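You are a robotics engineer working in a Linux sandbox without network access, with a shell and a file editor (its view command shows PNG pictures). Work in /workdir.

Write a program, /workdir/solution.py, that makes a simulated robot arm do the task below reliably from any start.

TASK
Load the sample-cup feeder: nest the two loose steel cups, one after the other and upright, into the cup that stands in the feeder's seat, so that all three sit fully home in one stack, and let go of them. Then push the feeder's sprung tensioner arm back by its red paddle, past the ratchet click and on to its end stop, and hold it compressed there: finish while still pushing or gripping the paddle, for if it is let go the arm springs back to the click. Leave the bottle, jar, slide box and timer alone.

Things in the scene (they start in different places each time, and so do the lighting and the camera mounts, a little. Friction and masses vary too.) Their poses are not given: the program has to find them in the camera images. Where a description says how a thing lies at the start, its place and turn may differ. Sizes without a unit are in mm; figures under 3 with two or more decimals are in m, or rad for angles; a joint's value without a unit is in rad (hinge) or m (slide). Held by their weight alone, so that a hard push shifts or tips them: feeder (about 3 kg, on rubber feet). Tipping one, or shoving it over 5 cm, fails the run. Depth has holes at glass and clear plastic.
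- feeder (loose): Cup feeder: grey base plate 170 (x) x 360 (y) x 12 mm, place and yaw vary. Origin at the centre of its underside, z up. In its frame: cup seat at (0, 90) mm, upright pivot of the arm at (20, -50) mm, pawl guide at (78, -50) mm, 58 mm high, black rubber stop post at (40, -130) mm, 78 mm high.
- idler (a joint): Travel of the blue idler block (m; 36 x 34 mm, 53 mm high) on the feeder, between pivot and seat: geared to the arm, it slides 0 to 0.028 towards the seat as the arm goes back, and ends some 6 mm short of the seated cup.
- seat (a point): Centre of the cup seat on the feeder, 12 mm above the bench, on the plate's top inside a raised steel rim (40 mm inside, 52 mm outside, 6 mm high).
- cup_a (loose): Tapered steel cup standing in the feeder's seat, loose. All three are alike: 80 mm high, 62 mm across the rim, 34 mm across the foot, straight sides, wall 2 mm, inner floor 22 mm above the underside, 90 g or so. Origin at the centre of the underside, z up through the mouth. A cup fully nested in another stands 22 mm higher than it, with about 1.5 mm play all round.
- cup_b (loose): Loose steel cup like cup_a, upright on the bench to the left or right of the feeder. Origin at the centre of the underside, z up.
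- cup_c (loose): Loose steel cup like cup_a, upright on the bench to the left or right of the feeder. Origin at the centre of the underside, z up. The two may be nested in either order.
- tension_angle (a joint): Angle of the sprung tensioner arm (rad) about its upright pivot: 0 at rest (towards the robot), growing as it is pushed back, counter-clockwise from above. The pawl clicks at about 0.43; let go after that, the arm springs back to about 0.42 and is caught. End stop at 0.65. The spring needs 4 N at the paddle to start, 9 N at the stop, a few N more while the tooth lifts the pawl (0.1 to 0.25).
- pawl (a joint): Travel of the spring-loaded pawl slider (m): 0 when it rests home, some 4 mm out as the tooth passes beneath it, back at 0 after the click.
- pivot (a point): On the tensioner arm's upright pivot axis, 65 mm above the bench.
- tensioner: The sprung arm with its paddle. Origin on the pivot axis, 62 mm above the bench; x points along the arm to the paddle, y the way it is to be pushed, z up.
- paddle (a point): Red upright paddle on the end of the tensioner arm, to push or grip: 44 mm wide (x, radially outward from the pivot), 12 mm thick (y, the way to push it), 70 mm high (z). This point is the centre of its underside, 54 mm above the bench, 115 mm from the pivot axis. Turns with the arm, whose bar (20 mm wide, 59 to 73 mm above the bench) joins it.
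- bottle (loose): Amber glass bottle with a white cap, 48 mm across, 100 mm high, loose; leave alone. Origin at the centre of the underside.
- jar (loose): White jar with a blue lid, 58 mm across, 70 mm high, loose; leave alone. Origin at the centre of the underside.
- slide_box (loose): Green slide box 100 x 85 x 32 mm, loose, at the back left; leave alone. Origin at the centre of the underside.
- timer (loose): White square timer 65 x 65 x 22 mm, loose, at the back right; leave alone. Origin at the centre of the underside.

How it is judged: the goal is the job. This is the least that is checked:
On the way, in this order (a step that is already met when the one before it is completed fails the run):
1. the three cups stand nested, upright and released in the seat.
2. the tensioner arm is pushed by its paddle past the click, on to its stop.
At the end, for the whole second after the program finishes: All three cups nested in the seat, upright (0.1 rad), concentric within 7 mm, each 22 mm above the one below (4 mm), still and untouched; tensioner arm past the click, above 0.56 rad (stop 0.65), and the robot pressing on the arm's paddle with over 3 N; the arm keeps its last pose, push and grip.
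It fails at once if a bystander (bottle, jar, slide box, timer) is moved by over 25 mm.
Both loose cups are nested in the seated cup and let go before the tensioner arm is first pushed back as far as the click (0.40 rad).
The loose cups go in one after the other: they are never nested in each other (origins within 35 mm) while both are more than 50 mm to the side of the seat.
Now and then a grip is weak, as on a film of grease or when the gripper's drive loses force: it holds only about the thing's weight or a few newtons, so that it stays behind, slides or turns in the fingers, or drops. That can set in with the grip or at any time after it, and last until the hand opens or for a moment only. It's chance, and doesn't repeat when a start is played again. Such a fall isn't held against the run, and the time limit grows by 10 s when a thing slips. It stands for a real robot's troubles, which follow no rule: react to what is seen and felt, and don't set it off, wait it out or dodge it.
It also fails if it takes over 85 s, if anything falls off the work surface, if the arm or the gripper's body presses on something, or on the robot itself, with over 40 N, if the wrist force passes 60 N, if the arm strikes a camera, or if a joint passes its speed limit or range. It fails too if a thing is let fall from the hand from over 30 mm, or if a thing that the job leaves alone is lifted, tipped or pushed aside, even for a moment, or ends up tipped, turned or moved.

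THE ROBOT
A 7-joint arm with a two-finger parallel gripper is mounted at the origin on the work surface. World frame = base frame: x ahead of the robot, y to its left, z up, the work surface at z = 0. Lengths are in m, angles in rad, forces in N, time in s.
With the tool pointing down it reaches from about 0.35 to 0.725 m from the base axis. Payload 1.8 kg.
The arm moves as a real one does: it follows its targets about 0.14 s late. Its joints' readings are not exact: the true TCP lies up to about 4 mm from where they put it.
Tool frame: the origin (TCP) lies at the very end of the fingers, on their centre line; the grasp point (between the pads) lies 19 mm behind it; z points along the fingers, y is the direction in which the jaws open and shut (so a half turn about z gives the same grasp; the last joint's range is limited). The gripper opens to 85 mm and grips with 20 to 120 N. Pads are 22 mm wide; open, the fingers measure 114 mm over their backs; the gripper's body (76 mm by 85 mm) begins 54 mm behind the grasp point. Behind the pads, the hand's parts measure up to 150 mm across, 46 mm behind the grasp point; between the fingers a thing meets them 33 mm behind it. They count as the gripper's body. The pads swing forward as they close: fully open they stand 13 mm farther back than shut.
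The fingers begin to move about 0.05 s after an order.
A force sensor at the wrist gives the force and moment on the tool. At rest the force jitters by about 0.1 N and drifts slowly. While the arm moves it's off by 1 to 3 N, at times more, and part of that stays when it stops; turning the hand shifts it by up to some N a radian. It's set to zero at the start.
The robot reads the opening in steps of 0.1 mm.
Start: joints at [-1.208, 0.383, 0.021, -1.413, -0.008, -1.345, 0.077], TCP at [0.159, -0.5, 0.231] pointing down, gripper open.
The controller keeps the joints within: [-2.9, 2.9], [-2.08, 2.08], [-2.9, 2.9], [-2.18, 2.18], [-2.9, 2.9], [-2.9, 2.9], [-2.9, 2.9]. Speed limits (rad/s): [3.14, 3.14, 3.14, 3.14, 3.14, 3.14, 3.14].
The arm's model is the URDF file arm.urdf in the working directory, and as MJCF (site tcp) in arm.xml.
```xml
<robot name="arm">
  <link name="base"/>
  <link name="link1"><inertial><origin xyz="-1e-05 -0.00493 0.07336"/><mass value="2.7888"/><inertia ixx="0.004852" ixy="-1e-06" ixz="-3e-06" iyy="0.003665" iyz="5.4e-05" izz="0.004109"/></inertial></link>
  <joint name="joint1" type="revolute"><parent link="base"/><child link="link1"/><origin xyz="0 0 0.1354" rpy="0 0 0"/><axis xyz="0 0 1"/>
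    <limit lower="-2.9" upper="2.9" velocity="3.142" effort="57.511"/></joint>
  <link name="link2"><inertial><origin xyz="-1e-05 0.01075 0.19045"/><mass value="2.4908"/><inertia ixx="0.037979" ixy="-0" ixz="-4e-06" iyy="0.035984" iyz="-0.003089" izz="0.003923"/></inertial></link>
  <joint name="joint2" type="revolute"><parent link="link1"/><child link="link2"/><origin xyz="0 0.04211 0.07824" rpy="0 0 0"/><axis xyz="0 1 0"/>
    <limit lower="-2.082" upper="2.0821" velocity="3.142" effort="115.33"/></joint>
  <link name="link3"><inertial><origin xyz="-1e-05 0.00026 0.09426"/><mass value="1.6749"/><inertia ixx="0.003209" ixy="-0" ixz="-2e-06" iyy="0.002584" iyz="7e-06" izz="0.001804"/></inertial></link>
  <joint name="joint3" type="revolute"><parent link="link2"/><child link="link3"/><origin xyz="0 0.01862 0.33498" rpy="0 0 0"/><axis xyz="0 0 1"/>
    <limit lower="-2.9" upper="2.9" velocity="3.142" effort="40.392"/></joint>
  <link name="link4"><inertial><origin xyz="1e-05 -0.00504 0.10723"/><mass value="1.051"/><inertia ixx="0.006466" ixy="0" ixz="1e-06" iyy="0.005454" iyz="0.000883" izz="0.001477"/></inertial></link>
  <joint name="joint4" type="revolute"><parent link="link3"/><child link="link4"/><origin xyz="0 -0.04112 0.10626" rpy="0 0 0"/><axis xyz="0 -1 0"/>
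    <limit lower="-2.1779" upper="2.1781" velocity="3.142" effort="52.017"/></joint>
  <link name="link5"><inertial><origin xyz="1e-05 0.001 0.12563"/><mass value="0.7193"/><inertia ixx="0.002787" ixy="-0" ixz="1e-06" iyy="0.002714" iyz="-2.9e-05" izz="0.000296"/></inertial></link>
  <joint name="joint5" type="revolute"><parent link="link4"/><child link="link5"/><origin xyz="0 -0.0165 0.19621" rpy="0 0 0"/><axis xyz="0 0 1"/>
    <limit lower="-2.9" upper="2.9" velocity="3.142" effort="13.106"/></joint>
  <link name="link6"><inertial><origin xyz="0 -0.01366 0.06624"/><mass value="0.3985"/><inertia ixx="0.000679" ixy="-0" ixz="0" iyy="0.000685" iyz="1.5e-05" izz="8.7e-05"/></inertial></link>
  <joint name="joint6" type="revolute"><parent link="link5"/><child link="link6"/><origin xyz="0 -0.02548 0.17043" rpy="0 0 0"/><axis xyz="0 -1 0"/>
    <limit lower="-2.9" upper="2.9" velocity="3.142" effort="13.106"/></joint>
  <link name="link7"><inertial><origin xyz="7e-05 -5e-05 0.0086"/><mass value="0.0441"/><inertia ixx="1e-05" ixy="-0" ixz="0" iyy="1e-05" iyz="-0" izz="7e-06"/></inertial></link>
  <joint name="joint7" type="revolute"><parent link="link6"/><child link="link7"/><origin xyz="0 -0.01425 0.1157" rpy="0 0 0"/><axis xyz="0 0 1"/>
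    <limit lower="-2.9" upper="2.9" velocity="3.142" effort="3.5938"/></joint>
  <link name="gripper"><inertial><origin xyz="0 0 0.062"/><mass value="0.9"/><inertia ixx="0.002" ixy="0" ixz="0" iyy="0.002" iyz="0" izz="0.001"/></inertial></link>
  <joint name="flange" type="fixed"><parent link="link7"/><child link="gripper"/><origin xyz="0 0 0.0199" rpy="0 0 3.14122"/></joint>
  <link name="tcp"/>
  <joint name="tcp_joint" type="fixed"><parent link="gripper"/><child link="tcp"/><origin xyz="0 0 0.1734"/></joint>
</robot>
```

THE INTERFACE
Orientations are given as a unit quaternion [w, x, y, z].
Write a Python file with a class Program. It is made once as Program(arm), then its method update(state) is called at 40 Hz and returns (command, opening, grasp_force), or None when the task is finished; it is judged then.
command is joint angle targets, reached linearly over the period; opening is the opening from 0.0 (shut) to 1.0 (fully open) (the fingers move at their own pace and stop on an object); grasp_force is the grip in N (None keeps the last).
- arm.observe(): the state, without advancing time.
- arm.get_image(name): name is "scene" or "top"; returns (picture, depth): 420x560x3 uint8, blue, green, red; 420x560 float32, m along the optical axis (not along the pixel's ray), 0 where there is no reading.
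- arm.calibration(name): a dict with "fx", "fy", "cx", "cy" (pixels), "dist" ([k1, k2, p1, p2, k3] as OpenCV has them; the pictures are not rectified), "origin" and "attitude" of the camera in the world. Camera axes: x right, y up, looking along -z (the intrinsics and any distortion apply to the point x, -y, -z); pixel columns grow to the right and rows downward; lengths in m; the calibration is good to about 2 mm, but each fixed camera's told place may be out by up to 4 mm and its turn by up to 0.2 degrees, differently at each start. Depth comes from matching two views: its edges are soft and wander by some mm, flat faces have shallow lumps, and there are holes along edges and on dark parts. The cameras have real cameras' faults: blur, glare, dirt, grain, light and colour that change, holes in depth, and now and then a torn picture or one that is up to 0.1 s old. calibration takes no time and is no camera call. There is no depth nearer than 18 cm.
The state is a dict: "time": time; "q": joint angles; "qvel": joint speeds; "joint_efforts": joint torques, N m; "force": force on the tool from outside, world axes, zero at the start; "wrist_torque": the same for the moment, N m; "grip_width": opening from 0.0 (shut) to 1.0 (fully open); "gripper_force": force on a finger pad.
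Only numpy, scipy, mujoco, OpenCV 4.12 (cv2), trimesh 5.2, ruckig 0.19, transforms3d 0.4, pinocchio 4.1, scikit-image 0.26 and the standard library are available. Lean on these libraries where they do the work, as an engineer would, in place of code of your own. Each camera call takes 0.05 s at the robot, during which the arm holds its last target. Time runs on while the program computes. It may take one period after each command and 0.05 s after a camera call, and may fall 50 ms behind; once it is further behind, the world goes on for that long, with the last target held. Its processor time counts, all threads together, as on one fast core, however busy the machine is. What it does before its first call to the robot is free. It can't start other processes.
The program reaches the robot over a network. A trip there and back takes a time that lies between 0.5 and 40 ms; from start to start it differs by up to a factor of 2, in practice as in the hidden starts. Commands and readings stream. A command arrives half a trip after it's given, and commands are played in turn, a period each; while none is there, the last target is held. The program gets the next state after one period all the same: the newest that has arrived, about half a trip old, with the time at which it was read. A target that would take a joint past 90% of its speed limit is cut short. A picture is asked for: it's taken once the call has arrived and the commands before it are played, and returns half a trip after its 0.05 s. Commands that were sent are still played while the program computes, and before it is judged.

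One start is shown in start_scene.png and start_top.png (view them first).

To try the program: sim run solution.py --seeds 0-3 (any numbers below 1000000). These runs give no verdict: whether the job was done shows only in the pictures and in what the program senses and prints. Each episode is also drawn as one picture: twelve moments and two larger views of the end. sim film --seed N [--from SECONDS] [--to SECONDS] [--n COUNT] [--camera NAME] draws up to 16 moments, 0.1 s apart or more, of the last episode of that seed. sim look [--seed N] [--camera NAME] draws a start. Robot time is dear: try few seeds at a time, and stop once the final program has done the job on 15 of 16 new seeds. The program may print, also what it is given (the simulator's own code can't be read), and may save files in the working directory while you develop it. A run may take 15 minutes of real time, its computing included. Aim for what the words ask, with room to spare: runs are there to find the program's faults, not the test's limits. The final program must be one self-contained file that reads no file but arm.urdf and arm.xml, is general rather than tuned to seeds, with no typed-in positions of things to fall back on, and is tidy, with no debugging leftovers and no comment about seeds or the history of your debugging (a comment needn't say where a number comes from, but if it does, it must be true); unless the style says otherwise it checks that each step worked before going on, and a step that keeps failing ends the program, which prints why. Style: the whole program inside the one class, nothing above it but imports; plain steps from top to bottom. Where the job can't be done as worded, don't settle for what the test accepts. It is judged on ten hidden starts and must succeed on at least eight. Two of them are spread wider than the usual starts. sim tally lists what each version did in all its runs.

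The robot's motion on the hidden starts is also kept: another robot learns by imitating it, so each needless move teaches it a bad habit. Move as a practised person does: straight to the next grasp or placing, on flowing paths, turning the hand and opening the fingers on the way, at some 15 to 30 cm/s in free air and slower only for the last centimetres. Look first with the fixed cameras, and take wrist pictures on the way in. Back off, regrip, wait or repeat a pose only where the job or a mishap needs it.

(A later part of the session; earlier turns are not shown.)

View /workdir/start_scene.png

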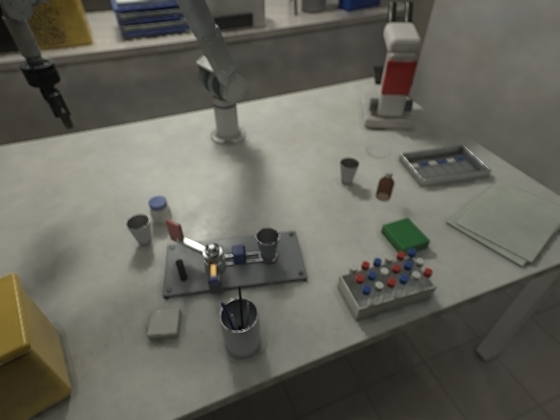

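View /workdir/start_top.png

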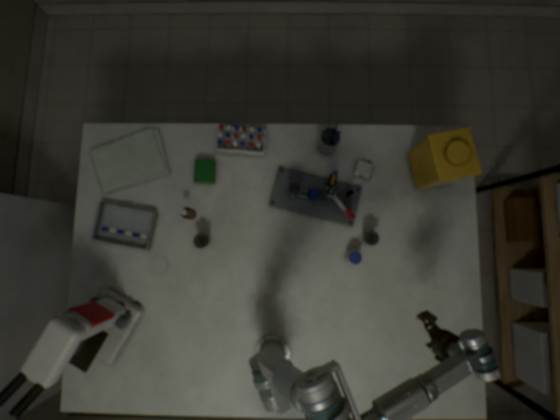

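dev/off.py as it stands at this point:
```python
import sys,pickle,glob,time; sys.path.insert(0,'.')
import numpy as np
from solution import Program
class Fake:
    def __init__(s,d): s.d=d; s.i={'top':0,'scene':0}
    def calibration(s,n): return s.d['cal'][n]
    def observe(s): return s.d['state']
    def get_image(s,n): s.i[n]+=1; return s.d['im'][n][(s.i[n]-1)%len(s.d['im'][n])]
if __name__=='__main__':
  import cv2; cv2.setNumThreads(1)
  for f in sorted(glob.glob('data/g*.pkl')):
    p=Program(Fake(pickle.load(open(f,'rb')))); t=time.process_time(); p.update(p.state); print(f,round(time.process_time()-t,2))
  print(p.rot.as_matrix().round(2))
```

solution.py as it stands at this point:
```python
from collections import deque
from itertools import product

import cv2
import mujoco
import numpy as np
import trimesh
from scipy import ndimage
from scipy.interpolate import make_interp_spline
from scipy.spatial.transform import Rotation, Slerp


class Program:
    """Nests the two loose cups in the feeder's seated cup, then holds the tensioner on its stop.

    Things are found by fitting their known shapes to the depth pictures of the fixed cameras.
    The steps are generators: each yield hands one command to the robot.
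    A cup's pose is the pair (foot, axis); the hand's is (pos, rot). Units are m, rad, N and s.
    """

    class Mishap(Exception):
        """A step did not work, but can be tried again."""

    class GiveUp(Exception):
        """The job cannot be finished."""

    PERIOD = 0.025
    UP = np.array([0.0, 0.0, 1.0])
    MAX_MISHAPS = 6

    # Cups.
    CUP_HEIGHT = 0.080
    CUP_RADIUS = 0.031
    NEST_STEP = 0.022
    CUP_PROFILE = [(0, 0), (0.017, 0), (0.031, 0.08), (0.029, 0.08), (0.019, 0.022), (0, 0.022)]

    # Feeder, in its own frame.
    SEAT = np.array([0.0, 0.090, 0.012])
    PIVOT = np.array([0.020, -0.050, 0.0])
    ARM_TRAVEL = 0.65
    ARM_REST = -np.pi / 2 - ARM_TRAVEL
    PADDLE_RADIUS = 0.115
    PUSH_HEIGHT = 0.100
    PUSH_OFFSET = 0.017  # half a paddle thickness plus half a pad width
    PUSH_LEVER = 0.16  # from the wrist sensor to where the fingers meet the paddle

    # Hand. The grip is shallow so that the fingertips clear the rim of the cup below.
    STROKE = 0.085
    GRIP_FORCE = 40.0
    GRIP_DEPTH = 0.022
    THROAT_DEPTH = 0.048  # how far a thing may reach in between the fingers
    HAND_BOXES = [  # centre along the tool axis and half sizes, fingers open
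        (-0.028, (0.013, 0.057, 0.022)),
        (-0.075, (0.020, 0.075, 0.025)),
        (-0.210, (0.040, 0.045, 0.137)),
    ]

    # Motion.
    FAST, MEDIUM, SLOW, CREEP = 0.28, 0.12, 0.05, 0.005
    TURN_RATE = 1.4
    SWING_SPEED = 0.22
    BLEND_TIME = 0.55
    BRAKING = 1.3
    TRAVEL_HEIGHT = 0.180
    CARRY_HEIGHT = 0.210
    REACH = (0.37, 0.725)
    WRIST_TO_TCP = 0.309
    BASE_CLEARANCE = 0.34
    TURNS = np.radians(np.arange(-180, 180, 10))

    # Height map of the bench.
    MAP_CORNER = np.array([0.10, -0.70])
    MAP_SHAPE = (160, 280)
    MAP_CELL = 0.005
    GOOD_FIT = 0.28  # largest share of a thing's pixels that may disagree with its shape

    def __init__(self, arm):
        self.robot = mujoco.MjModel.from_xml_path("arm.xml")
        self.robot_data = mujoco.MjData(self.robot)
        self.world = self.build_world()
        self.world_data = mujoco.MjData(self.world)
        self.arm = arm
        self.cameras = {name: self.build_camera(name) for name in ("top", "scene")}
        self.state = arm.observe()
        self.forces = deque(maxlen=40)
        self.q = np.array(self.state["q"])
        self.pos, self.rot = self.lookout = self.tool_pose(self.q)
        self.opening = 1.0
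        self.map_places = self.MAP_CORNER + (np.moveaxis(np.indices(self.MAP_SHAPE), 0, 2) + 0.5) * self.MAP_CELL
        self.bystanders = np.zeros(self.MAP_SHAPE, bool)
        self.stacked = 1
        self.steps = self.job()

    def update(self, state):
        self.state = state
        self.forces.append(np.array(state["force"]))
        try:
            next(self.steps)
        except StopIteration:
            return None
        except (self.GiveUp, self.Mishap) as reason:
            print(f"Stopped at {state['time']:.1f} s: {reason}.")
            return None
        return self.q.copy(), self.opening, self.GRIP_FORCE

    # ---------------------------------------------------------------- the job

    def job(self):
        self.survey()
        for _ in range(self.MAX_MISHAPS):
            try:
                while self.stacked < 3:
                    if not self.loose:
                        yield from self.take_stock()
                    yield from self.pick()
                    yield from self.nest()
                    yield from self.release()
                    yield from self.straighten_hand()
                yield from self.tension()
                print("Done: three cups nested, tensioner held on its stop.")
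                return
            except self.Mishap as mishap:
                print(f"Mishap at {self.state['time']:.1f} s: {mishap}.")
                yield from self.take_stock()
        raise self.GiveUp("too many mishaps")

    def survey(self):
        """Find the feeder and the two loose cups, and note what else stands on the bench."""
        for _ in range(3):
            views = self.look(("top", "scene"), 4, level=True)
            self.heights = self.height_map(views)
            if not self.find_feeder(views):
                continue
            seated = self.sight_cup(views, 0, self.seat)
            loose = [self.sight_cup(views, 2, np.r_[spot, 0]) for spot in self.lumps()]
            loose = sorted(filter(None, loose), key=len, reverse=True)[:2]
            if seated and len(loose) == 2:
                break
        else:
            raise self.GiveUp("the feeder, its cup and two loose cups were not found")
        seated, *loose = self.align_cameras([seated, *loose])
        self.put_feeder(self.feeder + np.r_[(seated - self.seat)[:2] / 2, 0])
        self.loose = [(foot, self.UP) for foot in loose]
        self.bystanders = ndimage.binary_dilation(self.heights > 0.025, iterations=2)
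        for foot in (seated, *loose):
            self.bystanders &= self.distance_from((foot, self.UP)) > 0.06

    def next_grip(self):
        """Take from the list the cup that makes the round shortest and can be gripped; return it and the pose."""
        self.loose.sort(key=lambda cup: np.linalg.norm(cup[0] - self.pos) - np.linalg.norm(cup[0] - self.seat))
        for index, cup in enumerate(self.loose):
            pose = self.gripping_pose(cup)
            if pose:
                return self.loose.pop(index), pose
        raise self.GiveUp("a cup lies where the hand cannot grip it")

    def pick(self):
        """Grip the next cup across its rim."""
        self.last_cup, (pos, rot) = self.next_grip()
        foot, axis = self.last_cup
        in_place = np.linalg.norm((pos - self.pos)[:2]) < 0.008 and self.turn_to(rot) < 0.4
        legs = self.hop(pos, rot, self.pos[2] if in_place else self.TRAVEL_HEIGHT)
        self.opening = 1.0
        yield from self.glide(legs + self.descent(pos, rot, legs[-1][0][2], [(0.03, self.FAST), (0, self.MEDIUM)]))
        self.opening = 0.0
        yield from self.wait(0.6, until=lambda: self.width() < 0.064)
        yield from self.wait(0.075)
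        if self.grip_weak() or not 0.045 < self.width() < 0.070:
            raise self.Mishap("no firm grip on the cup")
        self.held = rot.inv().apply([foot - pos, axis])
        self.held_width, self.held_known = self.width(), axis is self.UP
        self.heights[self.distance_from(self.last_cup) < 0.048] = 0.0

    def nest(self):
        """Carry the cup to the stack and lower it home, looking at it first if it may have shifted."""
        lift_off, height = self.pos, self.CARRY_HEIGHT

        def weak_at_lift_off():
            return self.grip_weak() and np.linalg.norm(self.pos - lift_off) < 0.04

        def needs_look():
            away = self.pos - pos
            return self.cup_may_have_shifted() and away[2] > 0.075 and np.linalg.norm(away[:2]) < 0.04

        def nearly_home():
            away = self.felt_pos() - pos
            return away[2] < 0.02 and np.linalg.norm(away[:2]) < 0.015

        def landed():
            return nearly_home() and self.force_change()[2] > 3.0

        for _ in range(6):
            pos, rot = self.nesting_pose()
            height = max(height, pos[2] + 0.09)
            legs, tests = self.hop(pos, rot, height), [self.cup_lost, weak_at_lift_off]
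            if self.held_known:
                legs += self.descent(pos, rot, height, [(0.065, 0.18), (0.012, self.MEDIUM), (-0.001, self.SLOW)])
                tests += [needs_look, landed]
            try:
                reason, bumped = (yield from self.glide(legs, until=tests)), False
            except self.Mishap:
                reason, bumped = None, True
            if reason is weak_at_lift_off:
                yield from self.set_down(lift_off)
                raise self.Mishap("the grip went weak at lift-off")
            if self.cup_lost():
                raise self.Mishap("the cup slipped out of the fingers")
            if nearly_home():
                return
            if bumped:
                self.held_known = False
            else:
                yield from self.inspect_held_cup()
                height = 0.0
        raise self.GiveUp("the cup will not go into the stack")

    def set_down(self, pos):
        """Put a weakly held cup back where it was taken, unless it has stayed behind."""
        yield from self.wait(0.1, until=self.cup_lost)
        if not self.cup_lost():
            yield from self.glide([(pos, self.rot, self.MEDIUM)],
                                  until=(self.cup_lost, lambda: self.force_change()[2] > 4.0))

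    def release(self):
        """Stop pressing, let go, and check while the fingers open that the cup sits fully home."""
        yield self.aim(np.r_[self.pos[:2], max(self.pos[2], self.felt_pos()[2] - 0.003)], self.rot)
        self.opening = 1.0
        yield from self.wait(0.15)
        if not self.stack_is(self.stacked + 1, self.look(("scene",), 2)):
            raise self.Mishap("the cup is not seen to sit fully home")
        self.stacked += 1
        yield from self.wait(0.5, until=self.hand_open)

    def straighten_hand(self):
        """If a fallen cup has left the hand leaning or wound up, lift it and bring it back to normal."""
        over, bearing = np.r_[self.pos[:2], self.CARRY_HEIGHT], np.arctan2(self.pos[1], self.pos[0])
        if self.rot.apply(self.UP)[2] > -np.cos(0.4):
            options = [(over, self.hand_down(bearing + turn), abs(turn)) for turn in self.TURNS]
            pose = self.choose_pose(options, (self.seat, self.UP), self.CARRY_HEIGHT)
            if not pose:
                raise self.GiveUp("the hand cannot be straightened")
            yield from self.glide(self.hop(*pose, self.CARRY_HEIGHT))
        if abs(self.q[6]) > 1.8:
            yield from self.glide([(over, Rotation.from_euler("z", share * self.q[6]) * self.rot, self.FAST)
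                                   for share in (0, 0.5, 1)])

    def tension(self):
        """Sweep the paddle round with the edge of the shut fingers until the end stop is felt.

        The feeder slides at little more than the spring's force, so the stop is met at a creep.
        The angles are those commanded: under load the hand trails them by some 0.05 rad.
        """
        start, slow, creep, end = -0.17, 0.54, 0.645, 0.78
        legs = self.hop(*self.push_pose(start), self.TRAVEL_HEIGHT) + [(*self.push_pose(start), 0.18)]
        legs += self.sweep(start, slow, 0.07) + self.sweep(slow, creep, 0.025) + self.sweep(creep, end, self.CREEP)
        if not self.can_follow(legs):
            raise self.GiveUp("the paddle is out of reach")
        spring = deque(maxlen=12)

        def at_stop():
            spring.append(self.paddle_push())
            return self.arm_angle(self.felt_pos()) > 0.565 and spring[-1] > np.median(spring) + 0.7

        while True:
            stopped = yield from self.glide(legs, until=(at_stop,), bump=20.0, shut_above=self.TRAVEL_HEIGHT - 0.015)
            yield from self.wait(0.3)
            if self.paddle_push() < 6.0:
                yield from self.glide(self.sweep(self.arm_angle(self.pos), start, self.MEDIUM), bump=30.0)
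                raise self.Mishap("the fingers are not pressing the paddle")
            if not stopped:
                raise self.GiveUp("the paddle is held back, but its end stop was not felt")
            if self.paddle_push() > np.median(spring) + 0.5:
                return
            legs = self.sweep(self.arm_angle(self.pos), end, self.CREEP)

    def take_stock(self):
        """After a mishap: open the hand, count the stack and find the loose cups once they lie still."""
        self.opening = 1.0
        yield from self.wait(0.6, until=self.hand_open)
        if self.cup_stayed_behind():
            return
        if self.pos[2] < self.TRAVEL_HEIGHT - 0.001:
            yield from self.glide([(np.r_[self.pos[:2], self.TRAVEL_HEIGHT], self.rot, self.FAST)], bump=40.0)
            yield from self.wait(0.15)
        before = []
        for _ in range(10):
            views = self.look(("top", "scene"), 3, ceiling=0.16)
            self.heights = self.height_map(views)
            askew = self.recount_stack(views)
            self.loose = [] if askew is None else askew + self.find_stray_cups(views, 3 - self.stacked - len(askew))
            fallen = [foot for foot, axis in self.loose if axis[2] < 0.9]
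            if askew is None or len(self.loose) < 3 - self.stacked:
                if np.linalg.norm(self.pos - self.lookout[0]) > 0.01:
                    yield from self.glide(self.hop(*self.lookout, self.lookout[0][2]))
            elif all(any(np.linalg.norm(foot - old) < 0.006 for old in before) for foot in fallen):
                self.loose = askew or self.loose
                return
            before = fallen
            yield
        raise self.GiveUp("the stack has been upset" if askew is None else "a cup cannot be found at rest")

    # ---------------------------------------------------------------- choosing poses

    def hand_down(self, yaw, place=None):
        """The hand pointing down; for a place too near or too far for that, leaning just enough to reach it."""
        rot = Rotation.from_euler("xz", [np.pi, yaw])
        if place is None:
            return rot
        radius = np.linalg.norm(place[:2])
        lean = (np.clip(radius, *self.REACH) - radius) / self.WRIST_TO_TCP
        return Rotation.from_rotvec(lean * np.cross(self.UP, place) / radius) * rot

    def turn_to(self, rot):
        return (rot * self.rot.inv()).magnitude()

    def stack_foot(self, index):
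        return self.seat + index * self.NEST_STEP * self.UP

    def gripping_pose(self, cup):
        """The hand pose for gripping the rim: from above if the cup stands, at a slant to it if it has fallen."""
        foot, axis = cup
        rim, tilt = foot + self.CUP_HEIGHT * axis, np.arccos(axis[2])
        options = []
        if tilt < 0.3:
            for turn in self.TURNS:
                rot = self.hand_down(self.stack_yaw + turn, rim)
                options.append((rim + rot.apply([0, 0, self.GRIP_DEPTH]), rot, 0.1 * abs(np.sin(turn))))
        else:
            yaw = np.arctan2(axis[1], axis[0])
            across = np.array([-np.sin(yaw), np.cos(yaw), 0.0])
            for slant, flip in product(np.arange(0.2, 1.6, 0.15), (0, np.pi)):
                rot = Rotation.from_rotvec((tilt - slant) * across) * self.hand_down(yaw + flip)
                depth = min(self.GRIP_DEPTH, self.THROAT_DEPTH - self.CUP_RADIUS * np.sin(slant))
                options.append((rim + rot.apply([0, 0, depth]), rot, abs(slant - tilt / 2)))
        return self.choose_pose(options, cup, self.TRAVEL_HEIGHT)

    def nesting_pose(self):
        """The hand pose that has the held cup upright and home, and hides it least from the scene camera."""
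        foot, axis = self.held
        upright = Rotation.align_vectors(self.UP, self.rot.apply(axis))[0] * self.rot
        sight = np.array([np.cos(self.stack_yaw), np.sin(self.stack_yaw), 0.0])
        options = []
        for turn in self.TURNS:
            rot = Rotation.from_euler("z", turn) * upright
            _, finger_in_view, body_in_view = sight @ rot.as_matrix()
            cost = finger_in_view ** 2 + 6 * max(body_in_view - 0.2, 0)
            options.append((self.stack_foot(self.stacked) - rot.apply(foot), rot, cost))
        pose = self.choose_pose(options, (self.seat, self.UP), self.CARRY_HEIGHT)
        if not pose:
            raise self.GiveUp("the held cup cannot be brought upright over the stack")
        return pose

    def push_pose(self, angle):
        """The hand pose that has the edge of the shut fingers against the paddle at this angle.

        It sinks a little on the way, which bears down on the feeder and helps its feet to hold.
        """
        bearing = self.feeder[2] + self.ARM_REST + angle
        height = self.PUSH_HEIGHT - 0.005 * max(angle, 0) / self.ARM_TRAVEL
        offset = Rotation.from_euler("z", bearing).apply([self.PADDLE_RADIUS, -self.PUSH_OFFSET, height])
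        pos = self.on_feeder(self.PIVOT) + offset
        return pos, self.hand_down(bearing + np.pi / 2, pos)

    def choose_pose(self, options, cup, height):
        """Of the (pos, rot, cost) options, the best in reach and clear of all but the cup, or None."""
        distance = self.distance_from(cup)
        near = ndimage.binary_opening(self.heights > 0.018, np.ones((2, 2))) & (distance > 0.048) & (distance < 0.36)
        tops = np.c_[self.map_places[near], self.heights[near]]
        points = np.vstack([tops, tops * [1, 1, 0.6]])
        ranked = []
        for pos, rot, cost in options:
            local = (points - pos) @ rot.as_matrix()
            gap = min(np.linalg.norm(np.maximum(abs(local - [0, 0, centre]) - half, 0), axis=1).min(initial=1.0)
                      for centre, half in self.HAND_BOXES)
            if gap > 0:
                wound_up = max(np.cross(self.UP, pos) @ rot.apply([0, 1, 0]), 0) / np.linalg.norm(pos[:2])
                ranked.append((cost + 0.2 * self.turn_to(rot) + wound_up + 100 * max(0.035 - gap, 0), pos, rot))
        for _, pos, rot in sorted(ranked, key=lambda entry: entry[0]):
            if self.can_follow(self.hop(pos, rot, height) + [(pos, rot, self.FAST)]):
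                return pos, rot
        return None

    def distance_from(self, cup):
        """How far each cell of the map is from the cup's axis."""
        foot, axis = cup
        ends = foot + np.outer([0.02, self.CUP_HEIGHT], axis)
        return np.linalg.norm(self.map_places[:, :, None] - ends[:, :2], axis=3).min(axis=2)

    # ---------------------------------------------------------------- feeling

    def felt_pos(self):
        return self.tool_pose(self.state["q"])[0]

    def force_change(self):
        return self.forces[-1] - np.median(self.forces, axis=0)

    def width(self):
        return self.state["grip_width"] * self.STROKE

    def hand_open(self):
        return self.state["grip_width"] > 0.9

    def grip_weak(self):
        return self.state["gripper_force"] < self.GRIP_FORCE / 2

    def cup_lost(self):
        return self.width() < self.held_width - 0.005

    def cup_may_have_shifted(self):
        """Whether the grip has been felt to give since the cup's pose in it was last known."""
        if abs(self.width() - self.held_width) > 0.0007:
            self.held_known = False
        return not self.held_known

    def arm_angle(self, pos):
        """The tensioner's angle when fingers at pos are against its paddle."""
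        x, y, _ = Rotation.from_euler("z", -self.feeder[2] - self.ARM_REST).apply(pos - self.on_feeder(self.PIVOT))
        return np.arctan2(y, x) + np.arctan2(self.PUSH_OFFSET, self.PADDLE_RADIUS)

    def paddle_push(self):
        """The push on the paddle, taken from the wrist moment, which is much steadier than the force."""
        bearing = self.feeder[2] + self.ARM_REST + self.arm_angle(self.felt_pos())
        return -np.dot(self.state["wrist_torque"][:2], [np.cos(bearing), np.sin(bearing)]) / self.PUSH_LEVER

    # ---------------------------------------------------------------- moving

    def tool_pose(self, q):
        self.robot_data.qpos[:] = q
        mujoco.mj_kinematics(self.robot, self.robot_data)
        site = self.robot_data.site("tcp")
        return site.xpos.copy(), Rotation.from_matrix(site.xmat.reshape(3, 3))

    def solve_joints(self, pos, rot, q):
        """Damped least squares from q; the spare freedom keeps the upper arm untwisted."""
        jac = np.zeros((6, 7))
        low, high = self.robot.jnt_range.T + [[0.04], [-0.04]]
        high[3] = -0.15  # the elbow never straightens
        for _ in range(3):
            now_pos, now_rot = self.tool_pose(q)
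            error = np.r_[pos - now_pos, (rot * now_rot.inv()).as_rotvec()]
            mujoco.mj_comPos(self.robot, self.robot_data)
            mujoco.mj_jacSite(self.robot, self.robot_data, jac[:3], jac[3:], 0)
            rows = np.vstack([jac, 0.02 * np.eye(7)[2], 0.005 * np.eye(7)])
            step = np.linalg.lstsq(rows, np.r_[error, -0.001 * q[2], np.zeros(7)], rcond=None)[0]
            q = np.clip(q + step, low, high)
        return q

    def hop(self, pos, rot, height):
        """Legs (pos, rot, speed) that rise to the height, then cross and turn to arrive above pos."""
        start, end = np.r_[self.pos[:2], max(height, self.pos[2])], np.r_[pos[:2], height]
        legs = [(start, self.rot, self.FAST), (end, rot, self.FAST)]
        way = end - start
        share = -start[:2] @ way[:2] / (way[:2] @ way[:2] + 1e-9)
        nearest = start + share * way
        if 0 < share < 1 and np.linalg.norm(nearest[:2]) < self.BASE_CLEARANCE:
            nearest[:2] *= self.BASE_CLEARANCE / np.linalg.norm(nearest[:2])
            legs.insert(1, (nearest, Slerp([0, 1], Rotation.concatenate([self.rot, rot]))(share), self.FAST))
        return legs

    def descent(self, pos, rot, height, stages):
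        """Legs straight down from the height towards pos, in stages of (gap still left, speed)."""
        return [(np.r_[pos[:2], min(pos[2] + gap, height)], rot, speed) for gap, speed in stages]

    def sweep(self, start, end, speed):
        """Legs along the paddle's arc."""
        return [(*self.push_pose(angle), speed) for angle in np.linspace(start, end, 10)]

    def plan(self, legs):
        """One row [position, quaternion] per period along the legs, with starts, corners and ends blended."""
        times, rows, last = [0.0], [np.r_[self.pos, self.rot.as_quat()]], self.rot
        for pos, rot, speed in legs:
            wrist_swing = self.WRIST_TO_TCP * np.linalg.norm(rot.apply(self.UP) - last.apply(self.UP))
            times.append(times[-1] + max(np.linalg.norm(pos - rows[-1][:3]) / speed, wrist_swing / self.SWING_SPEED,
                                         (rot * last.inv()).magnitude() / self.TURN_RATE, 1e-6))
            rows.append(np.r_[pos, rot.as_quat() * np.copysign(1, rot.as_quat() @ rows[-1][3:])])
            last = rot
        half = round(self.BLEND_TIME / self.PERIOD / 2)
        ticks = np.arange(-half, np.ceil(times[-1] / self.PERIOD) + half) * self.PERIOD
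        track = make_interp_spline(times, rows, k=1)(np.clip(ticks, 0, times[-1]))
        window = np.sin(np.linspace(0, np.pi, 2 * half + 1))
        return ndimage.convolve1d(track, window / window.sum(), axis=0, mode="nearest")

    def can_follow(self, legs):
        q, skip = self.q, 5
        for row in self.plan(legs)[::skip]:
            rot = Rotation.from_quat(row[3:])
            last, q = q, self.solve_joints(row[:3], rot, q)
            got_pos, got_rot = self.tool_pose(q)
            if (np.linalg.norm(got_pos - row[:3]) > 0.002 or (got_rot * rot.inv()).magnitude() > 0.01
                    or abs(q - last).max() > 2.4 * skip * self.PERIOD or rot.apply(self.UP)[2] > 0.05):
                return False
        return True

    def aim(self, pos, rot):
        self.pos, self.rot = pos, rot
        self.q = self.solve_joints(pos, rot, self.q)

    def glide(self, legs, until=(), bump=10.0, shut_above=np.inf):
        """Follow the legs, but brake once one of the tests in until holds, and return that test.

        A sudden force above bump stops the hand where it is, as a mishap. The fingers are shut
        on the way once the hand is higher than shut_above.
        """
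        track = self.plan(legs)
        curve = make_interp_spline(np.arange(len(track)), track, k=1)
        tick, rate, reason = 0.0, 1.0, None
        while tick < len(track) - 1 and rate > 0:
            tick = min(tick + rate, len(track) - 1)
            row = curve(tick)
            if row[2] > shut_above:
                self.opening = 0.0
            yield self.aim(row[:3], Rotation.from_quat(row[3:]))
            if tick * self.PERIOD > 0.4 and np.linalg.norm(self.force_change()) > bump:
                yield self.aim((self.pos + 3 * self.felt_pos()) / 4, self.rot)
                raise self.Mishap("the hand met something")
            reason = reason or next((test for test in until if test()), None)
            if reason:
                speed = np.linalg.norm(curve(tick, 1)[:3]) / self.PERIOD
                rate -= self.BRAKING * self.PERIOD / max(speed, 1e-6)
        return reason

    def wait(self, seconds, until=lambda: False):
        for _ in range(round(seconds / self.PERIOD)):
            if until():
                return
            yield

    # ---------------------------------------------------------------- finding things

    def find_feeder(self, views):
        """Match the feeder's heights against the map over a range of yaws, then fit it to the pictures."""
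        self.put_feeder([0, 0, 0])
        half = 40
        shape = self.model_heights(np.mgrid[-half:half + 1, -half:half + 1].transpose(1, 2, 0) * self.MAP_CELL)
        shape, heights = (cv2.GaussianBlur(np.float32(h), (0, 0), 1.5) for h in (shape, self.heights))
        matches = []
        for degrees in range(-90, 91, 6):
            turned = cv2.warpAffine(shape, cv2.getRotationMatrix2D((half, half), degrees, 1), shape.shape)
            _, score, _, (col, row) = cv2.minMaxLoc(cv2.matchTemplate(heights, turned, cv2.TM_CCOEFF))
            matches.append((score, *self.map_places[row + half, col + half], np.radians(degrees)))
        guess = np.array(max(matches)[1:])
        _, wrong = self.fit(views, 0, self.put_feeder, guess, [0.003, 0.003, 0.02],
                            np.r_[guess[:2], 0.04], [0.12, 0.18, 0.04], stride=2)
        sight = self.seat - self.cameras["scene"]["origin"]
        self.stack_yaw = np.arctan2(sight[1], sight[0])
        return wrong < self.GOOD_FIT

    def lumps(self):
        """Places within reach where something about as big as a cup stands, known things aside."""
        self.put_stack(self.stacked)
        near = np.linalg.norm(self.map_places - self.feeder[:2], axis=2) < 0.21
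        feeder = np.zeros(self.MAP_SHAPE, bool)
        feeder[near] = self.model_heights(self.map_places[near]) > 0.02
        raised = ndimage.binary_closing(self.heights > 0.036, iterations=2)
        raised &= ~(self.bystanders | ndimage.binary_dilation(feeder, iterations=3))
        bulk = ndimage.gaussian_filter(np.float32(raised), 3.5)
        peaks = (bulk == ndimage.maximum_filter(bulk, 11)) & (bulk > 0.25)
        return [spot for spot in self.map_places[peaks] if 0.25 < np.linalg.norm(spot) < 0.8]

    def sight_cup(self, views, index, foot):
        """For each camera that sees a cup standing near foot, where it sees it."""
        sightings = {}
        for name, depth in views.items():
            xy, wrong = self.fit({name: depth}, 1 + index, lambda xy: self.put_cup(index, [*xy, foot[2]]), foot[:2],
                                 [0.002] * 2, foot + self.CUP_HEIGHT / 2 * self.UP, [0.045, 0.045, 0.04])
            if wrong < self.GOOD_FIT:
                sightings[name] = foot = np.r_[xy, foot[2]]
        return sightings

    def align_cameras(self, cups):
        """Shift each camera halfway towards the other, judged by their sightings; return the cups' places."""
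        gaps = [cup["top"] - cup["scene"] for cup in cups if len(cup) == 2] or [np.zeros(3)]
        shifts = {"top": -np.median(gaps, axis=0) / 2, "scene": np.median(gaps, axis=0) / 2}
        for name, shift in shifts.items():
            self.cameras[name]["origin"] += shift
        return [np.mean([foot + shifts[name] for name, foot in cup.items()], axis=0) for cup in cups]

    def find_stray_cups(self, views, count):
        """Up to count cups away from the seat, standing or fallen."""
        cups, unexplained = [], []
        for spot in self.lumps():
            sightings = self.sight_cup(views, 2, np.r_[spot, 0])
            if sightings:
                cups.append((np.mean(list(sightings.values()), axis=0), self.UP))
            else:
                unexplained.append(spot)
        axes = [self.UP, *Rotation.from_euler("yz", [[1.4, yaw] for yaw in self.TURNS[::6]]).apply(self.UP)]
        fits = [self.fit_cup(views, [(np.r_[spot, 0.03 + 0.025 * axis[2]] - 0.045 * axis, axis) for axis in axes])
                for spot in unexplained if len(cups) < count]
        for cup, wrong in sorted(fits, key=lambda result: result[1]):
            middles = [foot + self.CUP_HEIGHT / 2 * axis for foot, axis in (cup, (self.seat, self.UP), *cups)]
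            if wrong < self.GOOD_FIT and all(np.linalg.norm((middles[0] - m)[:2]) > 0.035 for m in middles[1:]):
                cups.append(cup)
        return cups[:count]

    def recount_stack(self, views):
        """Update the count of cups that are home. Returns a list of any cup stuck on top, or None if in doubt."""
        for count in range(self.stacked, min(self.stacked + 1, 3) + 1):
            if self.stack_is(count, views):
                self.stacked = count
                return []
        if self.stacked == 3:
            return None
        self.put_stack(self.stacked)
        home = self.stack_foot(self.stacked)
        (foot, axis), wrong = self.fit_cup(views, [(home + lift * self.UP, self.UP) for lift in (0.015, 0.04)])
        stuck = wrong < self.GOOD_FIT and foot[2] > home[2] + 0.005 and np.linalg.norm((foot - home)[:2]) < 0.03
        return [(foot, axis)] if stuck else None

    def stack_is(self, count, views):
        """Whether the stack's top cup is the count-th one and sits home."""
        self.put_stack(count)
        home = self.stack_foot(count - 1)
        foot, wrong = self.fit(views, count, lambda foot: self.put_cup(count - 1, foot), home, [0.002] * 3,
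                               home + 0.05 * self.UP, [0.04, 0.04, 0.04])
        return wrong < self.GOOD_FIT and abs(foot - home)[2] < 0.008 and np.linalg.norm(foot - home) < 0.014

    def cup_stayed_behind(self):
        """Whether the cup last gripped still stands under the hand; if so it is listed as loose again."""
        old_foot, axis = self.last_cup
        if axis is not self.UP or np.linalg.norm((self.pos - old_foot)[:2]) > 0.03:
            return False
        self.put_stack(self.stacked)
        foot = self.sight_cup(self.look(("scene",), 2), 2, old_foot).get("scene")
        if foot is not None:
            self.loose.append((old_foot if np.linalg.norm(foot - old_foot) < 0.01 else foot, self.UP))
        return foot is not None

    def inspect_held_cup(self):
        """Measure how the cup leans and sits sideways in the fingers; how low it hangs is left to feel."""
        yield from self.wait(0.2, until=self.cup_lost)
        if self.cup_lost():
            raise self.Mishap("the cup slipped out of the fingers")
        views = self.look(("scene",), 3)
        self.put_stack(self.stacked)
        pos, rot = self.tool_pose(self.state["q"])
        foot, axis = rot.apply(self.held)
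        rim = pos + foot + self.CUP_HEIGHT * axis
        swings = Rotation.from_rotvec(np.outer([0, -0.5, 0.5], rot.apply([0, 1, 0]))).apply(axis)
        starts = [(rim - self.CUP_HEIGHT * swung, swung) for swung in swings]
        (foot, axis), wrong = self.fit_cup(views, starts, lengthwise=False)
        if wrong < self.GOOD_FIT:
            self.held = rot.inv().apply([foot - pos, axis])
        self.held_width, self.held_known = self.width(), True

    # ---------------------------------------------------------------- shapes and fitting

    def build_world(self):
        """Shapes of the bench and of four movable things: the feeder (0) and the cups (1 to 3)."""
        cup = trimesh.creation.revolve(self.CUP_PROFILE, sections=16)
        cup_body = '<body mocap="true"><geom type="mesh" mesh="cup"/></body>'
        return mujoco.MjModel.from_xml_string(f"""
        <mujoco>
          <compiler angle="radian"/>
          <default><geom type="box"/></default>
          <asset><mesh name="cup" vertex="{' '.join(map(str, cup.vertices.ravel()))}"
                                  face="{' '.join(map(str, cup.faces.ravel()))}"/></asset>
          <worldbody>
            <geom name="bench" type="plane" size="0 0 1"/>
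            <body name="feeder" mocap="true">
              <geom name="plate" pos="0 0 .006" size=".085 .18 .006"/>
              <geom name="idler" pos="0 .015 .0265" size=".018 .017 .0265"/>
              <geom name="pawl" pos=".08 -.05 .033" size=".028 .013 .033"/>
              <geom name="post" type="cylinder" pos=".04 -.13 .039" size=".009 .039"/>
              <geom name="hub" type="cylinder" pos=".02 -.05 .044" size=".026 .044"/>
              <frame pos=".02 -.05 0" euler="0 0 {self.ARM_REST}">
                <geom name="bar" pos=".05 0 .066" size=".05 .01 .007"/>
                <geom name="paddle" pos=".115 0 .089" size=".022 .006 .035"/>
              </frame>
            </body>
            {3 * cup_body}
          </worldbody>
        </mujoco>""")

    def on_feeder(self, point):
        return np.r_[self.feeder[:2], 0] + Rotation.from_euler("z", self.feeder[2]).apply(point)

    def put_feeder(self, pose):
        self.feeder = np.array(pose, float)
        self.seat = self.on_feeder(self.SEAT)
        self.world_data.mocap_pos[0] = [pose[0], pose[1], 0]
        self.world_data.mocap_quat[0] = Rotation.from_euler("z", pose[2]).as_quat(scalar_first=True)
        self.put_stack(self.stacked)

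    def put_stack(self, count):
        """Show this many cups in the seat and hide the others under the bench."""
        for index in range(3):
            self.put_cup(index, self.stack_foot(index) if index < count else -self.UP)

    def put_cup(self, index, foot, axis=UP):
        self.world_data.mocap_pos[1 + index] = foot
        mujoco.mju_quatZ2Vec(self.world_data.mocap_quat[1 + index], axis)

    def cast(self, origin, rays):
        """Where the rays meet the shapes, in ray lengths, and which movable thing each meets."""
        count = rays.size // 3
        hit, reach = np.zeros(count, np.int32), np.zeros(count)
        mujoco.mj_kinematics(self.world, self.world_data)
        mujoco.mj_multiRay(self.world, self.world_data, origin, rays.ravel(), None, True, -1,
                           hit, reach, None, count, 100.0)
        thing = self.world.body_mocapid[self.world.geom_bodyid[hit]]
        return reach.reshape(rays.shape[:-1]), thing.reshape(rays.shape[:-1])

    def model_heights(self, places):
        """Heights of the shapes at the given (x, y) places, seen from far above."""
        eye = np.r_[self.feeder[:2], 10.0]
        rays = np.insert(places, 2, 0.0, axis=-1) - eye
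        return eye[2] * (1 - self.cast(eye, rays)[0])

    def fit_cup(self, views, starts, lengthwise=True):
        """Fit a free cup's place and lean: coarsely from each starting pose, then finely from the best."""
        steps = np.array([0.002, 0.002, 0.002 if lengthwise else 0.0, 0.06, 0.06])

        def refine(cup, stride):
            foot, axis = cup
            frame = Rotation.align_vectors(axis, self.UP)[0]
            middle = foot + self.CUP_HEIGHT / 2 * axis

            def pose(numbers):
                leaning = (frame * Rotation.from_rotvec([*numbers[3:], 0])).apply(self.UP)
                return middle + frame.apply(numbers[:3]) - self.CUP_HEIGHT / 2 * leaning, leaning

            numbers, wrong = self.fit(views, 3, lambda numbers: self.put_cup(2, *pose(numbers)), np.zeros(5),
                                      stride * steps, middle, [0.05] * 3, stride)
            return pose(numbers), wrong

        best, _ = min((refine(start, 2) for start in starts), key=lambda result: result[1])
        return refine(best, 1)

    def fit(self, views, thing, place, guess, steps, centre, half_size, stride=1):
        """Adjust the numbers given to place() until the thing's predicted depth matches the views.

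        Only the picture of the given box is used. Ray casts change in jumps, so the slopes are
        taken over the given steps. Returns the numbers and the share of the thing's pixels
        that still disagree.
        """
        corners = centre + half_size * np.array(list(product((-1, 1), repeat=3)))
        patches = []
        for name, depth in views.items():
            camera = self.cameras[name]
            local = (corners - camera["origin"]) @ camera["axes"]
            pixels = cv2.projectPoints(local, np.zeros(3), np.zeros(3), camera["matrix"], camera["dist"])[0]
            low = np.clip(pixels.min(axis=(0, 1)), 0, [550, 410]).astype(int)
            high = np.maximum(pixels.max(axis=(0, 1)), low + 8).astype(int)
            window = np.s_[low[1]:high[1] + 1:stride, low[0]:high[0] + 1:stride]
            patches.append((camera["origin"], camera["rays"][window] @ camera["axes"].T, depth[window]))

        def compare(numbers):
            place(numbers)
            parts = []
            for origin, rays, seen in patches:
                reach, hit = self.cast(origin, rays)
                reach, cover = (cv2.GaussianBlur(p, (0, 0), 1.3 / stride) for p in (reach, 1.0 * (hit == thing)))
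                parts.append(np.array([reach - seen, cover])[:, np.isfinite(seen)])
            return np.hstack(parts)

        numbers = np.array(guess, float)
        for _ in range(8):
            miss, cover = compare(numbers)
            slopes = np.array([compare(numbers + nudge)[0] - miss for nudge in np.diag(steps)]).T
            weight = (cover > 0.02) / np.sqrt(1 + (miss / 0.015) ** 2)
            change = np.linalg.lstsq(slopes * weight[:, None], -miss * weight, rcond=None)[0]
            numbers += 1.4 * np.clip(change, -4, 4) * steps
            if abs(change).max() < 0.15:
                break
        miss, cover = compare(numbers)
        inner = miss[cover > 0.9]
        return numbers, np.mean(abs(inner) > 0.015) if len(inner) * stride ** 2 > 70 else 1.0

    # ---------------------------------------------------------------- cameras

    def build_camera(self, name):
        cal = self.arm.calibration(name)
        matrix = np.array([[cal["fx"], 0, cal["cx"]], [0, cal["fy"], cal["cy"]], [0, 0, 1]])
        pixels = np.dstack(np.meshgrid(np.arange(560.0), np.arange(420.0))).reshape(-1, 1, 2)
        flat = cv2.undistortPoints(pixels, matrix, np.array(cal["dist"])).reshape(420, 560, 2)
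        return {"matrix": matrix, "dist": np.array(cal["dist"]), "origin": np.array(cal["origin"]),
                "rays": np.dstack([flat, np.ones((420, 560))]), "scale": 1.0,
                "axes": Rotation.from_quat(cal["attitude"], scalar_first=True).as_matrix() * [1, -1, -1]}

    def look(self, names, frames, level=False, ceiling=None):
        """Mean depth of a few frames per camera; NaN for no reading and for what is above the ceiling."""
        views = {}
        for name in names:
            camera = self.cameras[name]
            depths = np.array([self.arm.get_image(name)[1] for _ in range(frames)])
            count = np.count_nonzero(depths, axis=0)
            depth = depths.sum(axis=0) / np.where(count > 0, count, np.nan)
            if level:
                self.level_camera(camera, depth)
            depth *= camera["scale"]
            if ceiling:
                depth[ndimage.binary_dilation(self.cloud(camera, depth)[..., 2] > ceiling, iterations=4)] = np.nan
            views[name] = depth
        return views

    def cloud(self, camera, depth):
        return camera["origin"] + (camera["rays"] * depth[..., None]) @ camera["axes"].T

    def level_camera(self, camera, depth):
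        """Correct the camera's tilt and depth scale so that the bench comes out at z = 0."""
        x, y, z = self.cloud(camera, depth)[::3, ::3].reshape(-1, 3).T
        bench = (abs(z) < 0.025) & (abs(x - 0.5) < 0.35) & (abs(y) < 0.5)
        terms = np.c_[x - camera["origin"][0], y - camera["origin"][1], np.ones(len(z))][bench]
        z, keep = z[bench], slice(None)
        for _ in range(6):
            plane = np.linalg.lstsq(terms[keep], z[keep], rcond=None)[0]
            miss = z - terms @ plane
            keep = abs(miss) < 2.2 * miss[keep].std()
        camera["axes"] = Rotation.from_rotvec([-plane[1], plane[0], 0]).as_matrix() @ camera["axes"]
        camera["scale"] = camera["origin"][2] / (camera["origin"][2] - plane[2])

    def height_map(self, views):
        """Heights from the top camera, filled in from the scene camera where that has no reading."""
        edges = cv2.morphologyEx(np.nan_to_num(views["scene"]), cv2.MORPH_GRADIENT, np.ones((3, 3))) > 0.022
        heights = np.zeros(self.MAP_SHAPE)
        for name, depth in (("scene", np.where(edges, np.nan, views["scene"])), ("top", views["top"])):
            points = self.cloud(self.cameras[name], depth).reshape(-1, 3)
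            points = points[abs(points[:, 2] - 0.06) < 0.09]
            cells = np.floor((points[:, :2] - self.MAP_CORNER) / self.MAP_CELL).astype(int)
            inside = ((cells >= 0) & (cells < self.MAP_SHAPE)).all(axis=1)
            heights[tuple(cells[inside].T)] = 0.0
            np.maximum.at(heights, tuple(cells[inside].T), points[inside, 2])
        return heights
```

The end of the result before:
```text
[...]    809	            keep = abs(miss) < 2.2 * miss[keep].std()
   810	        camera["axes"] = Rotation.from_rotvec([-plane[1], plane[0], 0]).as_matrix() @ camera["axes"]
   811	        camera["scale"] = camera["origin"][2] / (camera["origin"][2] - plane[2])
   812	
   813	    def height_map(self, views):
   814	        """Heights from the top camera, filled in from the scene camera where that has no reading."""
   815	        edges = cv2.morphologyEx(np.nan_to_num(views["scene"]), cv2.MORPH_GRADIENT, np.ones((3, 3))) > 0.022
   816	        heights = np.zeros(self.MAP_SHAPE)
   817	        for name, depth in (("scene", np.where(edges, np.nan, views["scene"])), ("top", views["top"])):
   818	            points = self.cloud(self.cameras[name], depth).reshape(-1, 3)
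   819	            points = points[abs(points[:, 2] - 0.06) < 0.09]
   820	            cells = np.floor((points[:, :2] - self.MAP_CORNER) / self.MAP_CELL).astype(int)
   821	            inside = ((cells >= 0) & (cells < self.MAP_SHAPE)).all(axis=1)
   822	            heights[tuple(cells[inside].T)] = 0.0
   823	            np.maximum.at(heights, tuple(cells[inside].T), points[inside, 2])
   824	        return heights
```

```bash
cd /workdir; export OMP_NUM_THREADS=1 OPENBLAS_NUM_THREADS=1; python - <<'E'
s=open('solution.py').read()
def swap(start,end,new):
    global s
    a=s.index(start); b=s.index(end,a); s=s[:a]+new+s[b:]
def rep(a,b):
    global s
    assert s.count(a)==1,(s.count(a),a); s=s.replace(a,b)
rep('''            loose = [self.sight_cup(views, 2, np.r_[spot, 0]) for spot in self.lumps()]
            loose = sorted(filter(None, loose), key=len, reverse=True)[:2]
''','''            standing, _ = self.sort_lumps(views)
            loose = sorted(standing, key=len, reverse=True)[:2]
''')
rep('''    def align_cameras(self, cups):''','''    def sort_lumps(self, views):
        """Sightings of each cup that stands on the bench, and the places of the lumps that are something else."""
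        standing, unexplained = [], []
        for spot in self.lumps():
            sightings = self.sight_cup(views, 2, np.r_[spot, 0])
            if not sightings:
                unexplained.append(spot)
            elif all(np.linalg.norm(self.mean_place(sightings) - self.mean_place(cup)) > 0.03 for cup in standing):
                standing.append(sightings)
        return standing, unexplained

    def mean_place(self, sightings):
        return np.mean(list(sightings.values()), axis=0)

    def align_cameras(self, cups):''')
swap('        cups, unexplained = [], []','        axes = [self.UP','''        standing, unexplained = self.sort_lumps(views)
        cups = [(self.mean_place(sightings), self.UP) for sightings in standing]
''')
rep('''                    yield from self.release()
                    yield from self.straighten_hand()
                yield from self.tension()''','''                    yield from self.release()
                    yield from self.straighten_hand()
                yield from self.tension()''')
rep('''                yield from self.take_stock()
        raise self.GiveUp("too many mishaps")''','''                yield from self.take_stock()
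                if self.stacked == 3:
                    yield from self.straighten_hand()
        raise self.GiveUp("too many mishaps")''')
rep("MAX_MISHAPS = 6","MAX_MISHAPS = 8")
rep('''    def job(self):
''','''    def job(self):
        """Nest the cups one by one, then push the paddle; after a mishap, look again and go on from there."""
''')
rep('''    FAST, MEDIUM, SLOW, CREEP = 0.28, 0.12, 0.05, 0.005
    TURN_RATE = 1.4
    SWING_SPEED = 0.22
    BLEND_TIME = 0.55
    BRAKING = 1.3
    TRAVEL_HEIGHT = 0.180
    CARRY_HEIGHT = 0.210
    REACH = (0.37, 0.725)
    WRIST_TO_TCP = 0.309
    BASE_CLEARANCE = 0.34
''','''    FAST, MEDIUM, SLOW, CREEP = 0.28, 0.12, 0.05, 0.005
    TURN_RATE = 1.4
    SWING_SPEED = 0.22  # of the wrist about the fingertips, when the hand leans
    BLEND_TIME = 0.55
    BRAKING = 1.3
    TRAVEL_HEIGHT = 0.180  # the empty hand clears the paddle and the full stack
    CARRY_HEIGHT = 0.210  # so does the foot of a held cup, the stack being two high at most
    REACH = (0.37, 0.725)  # from the base axis, with the hand pointing down
    WRIST_TO_TCP = 0.309
    BASE_CLEARANCE = 0.34
''')
rep('''        self.stacked = 1
        self.steps''','''        self.stacked = 1  # cups that are home in the seat
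        self.loose = []  # poses of the cups still to be fetched
        self.steps''')
rep('''        self.held = rot.inv().apply([foot - pos, axis])
        self.held_width, self.held_known = self.width(), axis is self.UP
''','''        self.held = rot.inv().apply([foot - pos, axis])  # the cup's pose in the hand
        self.held_width, self.held_known = self.width(), axis is self.UP
''')
rep('''    A cup's pose is the pair (foot, axis); the hand's is (pos, rot). Units are m, rad, N and s.''','''    A cup's pose is the pair (foot, axis), with UP itself as the axis of one that stands on the
    bench; the hand's pose is (pos, rot). Units are m, rad, N and s.''')
rep('''    def can_follow(self, legs):
''','''    def can_follow(self, legs):
        """Whether the arm can keep to the legs within its ranges and speeds, the hand never pointing up."""
''')
rep('''    def aim(self, pos, rot):
''','''    def aim(self, pos, rot):
        """Make this hand pose the next command."""
''')
rep('''        Only the picture of the given box is used. Ray casts change in jumps, so the slopes are
        taken over the given steps. Returns the numbers and the share of the thing's pixels
        that still disagree.''','''        Only the picture of the given box is used, blurred as the cameras blur it. Ray casts change
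        in jumps, so the slopes are taken over the given steps and each correction is lengthened
        to make up for their noise. Returns the numbers and the share of the thing's pixels that
        still disagree.''')
open('solution.py','w').write(s)
E
python dev/off.py | grep -c pkl; python dev/off.py | grep -i stop; python dev/nominal.py; python dev/cover.py | tail -1; awk 'length>120' solution.py; grep -n DBG solution.py; sim run solution.py --seeds 1000-1003
```

```text
12
Counter({'ok': 250, 'straightened': 0}) 1.9003900162760745
Counter({'ok20': 39, 'ok60': 34, 'ok80': 28, 'ok40': 24, 'grip': 16, 'nest': 2, 'straight': 1}) 0.5183447770000029
seed 1000: ran (19.02 s, 0.3 s of it while the program computed)
  peaks (forces smoothed over 0.04 s; joint_speed as a share of its limit): {'wrist_N': 16.17, 'joint_speed': 0.24}
  printed:
    Done: three cups nested, tensioner held on its stop.
seed 1001: ran (20.85 s, 0.38 s of it while the program computed)
  peaks (forces smoothed over 0.04 s; joint_speed as a share of its limit): {'wrist_N': 12.97, 'joint_speed': 0.23}
  printed:
    Done: three cups nested, tensioner held on its stop.
seed 1002: ran (21.3 s, 0.31 s of it while the program computed)
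  peaks (forces smoothed over 0.04 s; joint_speed as a share of its limit): {'wrist_N': 15.04, 'joint_speed': 0.34}
  printed:
    Done: three cups nested, tensioner held on its stop.
seed 1003: ran (20.18 s, 0.3 s of it while the program computed)
  peaks (forces smoothed over 0.04 s; joint_speed as a share of its limit): {'wrist_N': 15.1, 'joint_speed': 0.21}
  printed:
    Done: three cups nested, tensioner held on its stop.
seed 1000 drawn, picture: /workdir/pics/film_43_1000.png
seed 1001 drawn, picture: /workdir/pics/film_43_1001.png
seed 1002 drawn, picture: /workdir/pics/film_43_1002.png
seed 1003 drawn, picture: /workdir/pics/film_43_1003.png
4 run
```

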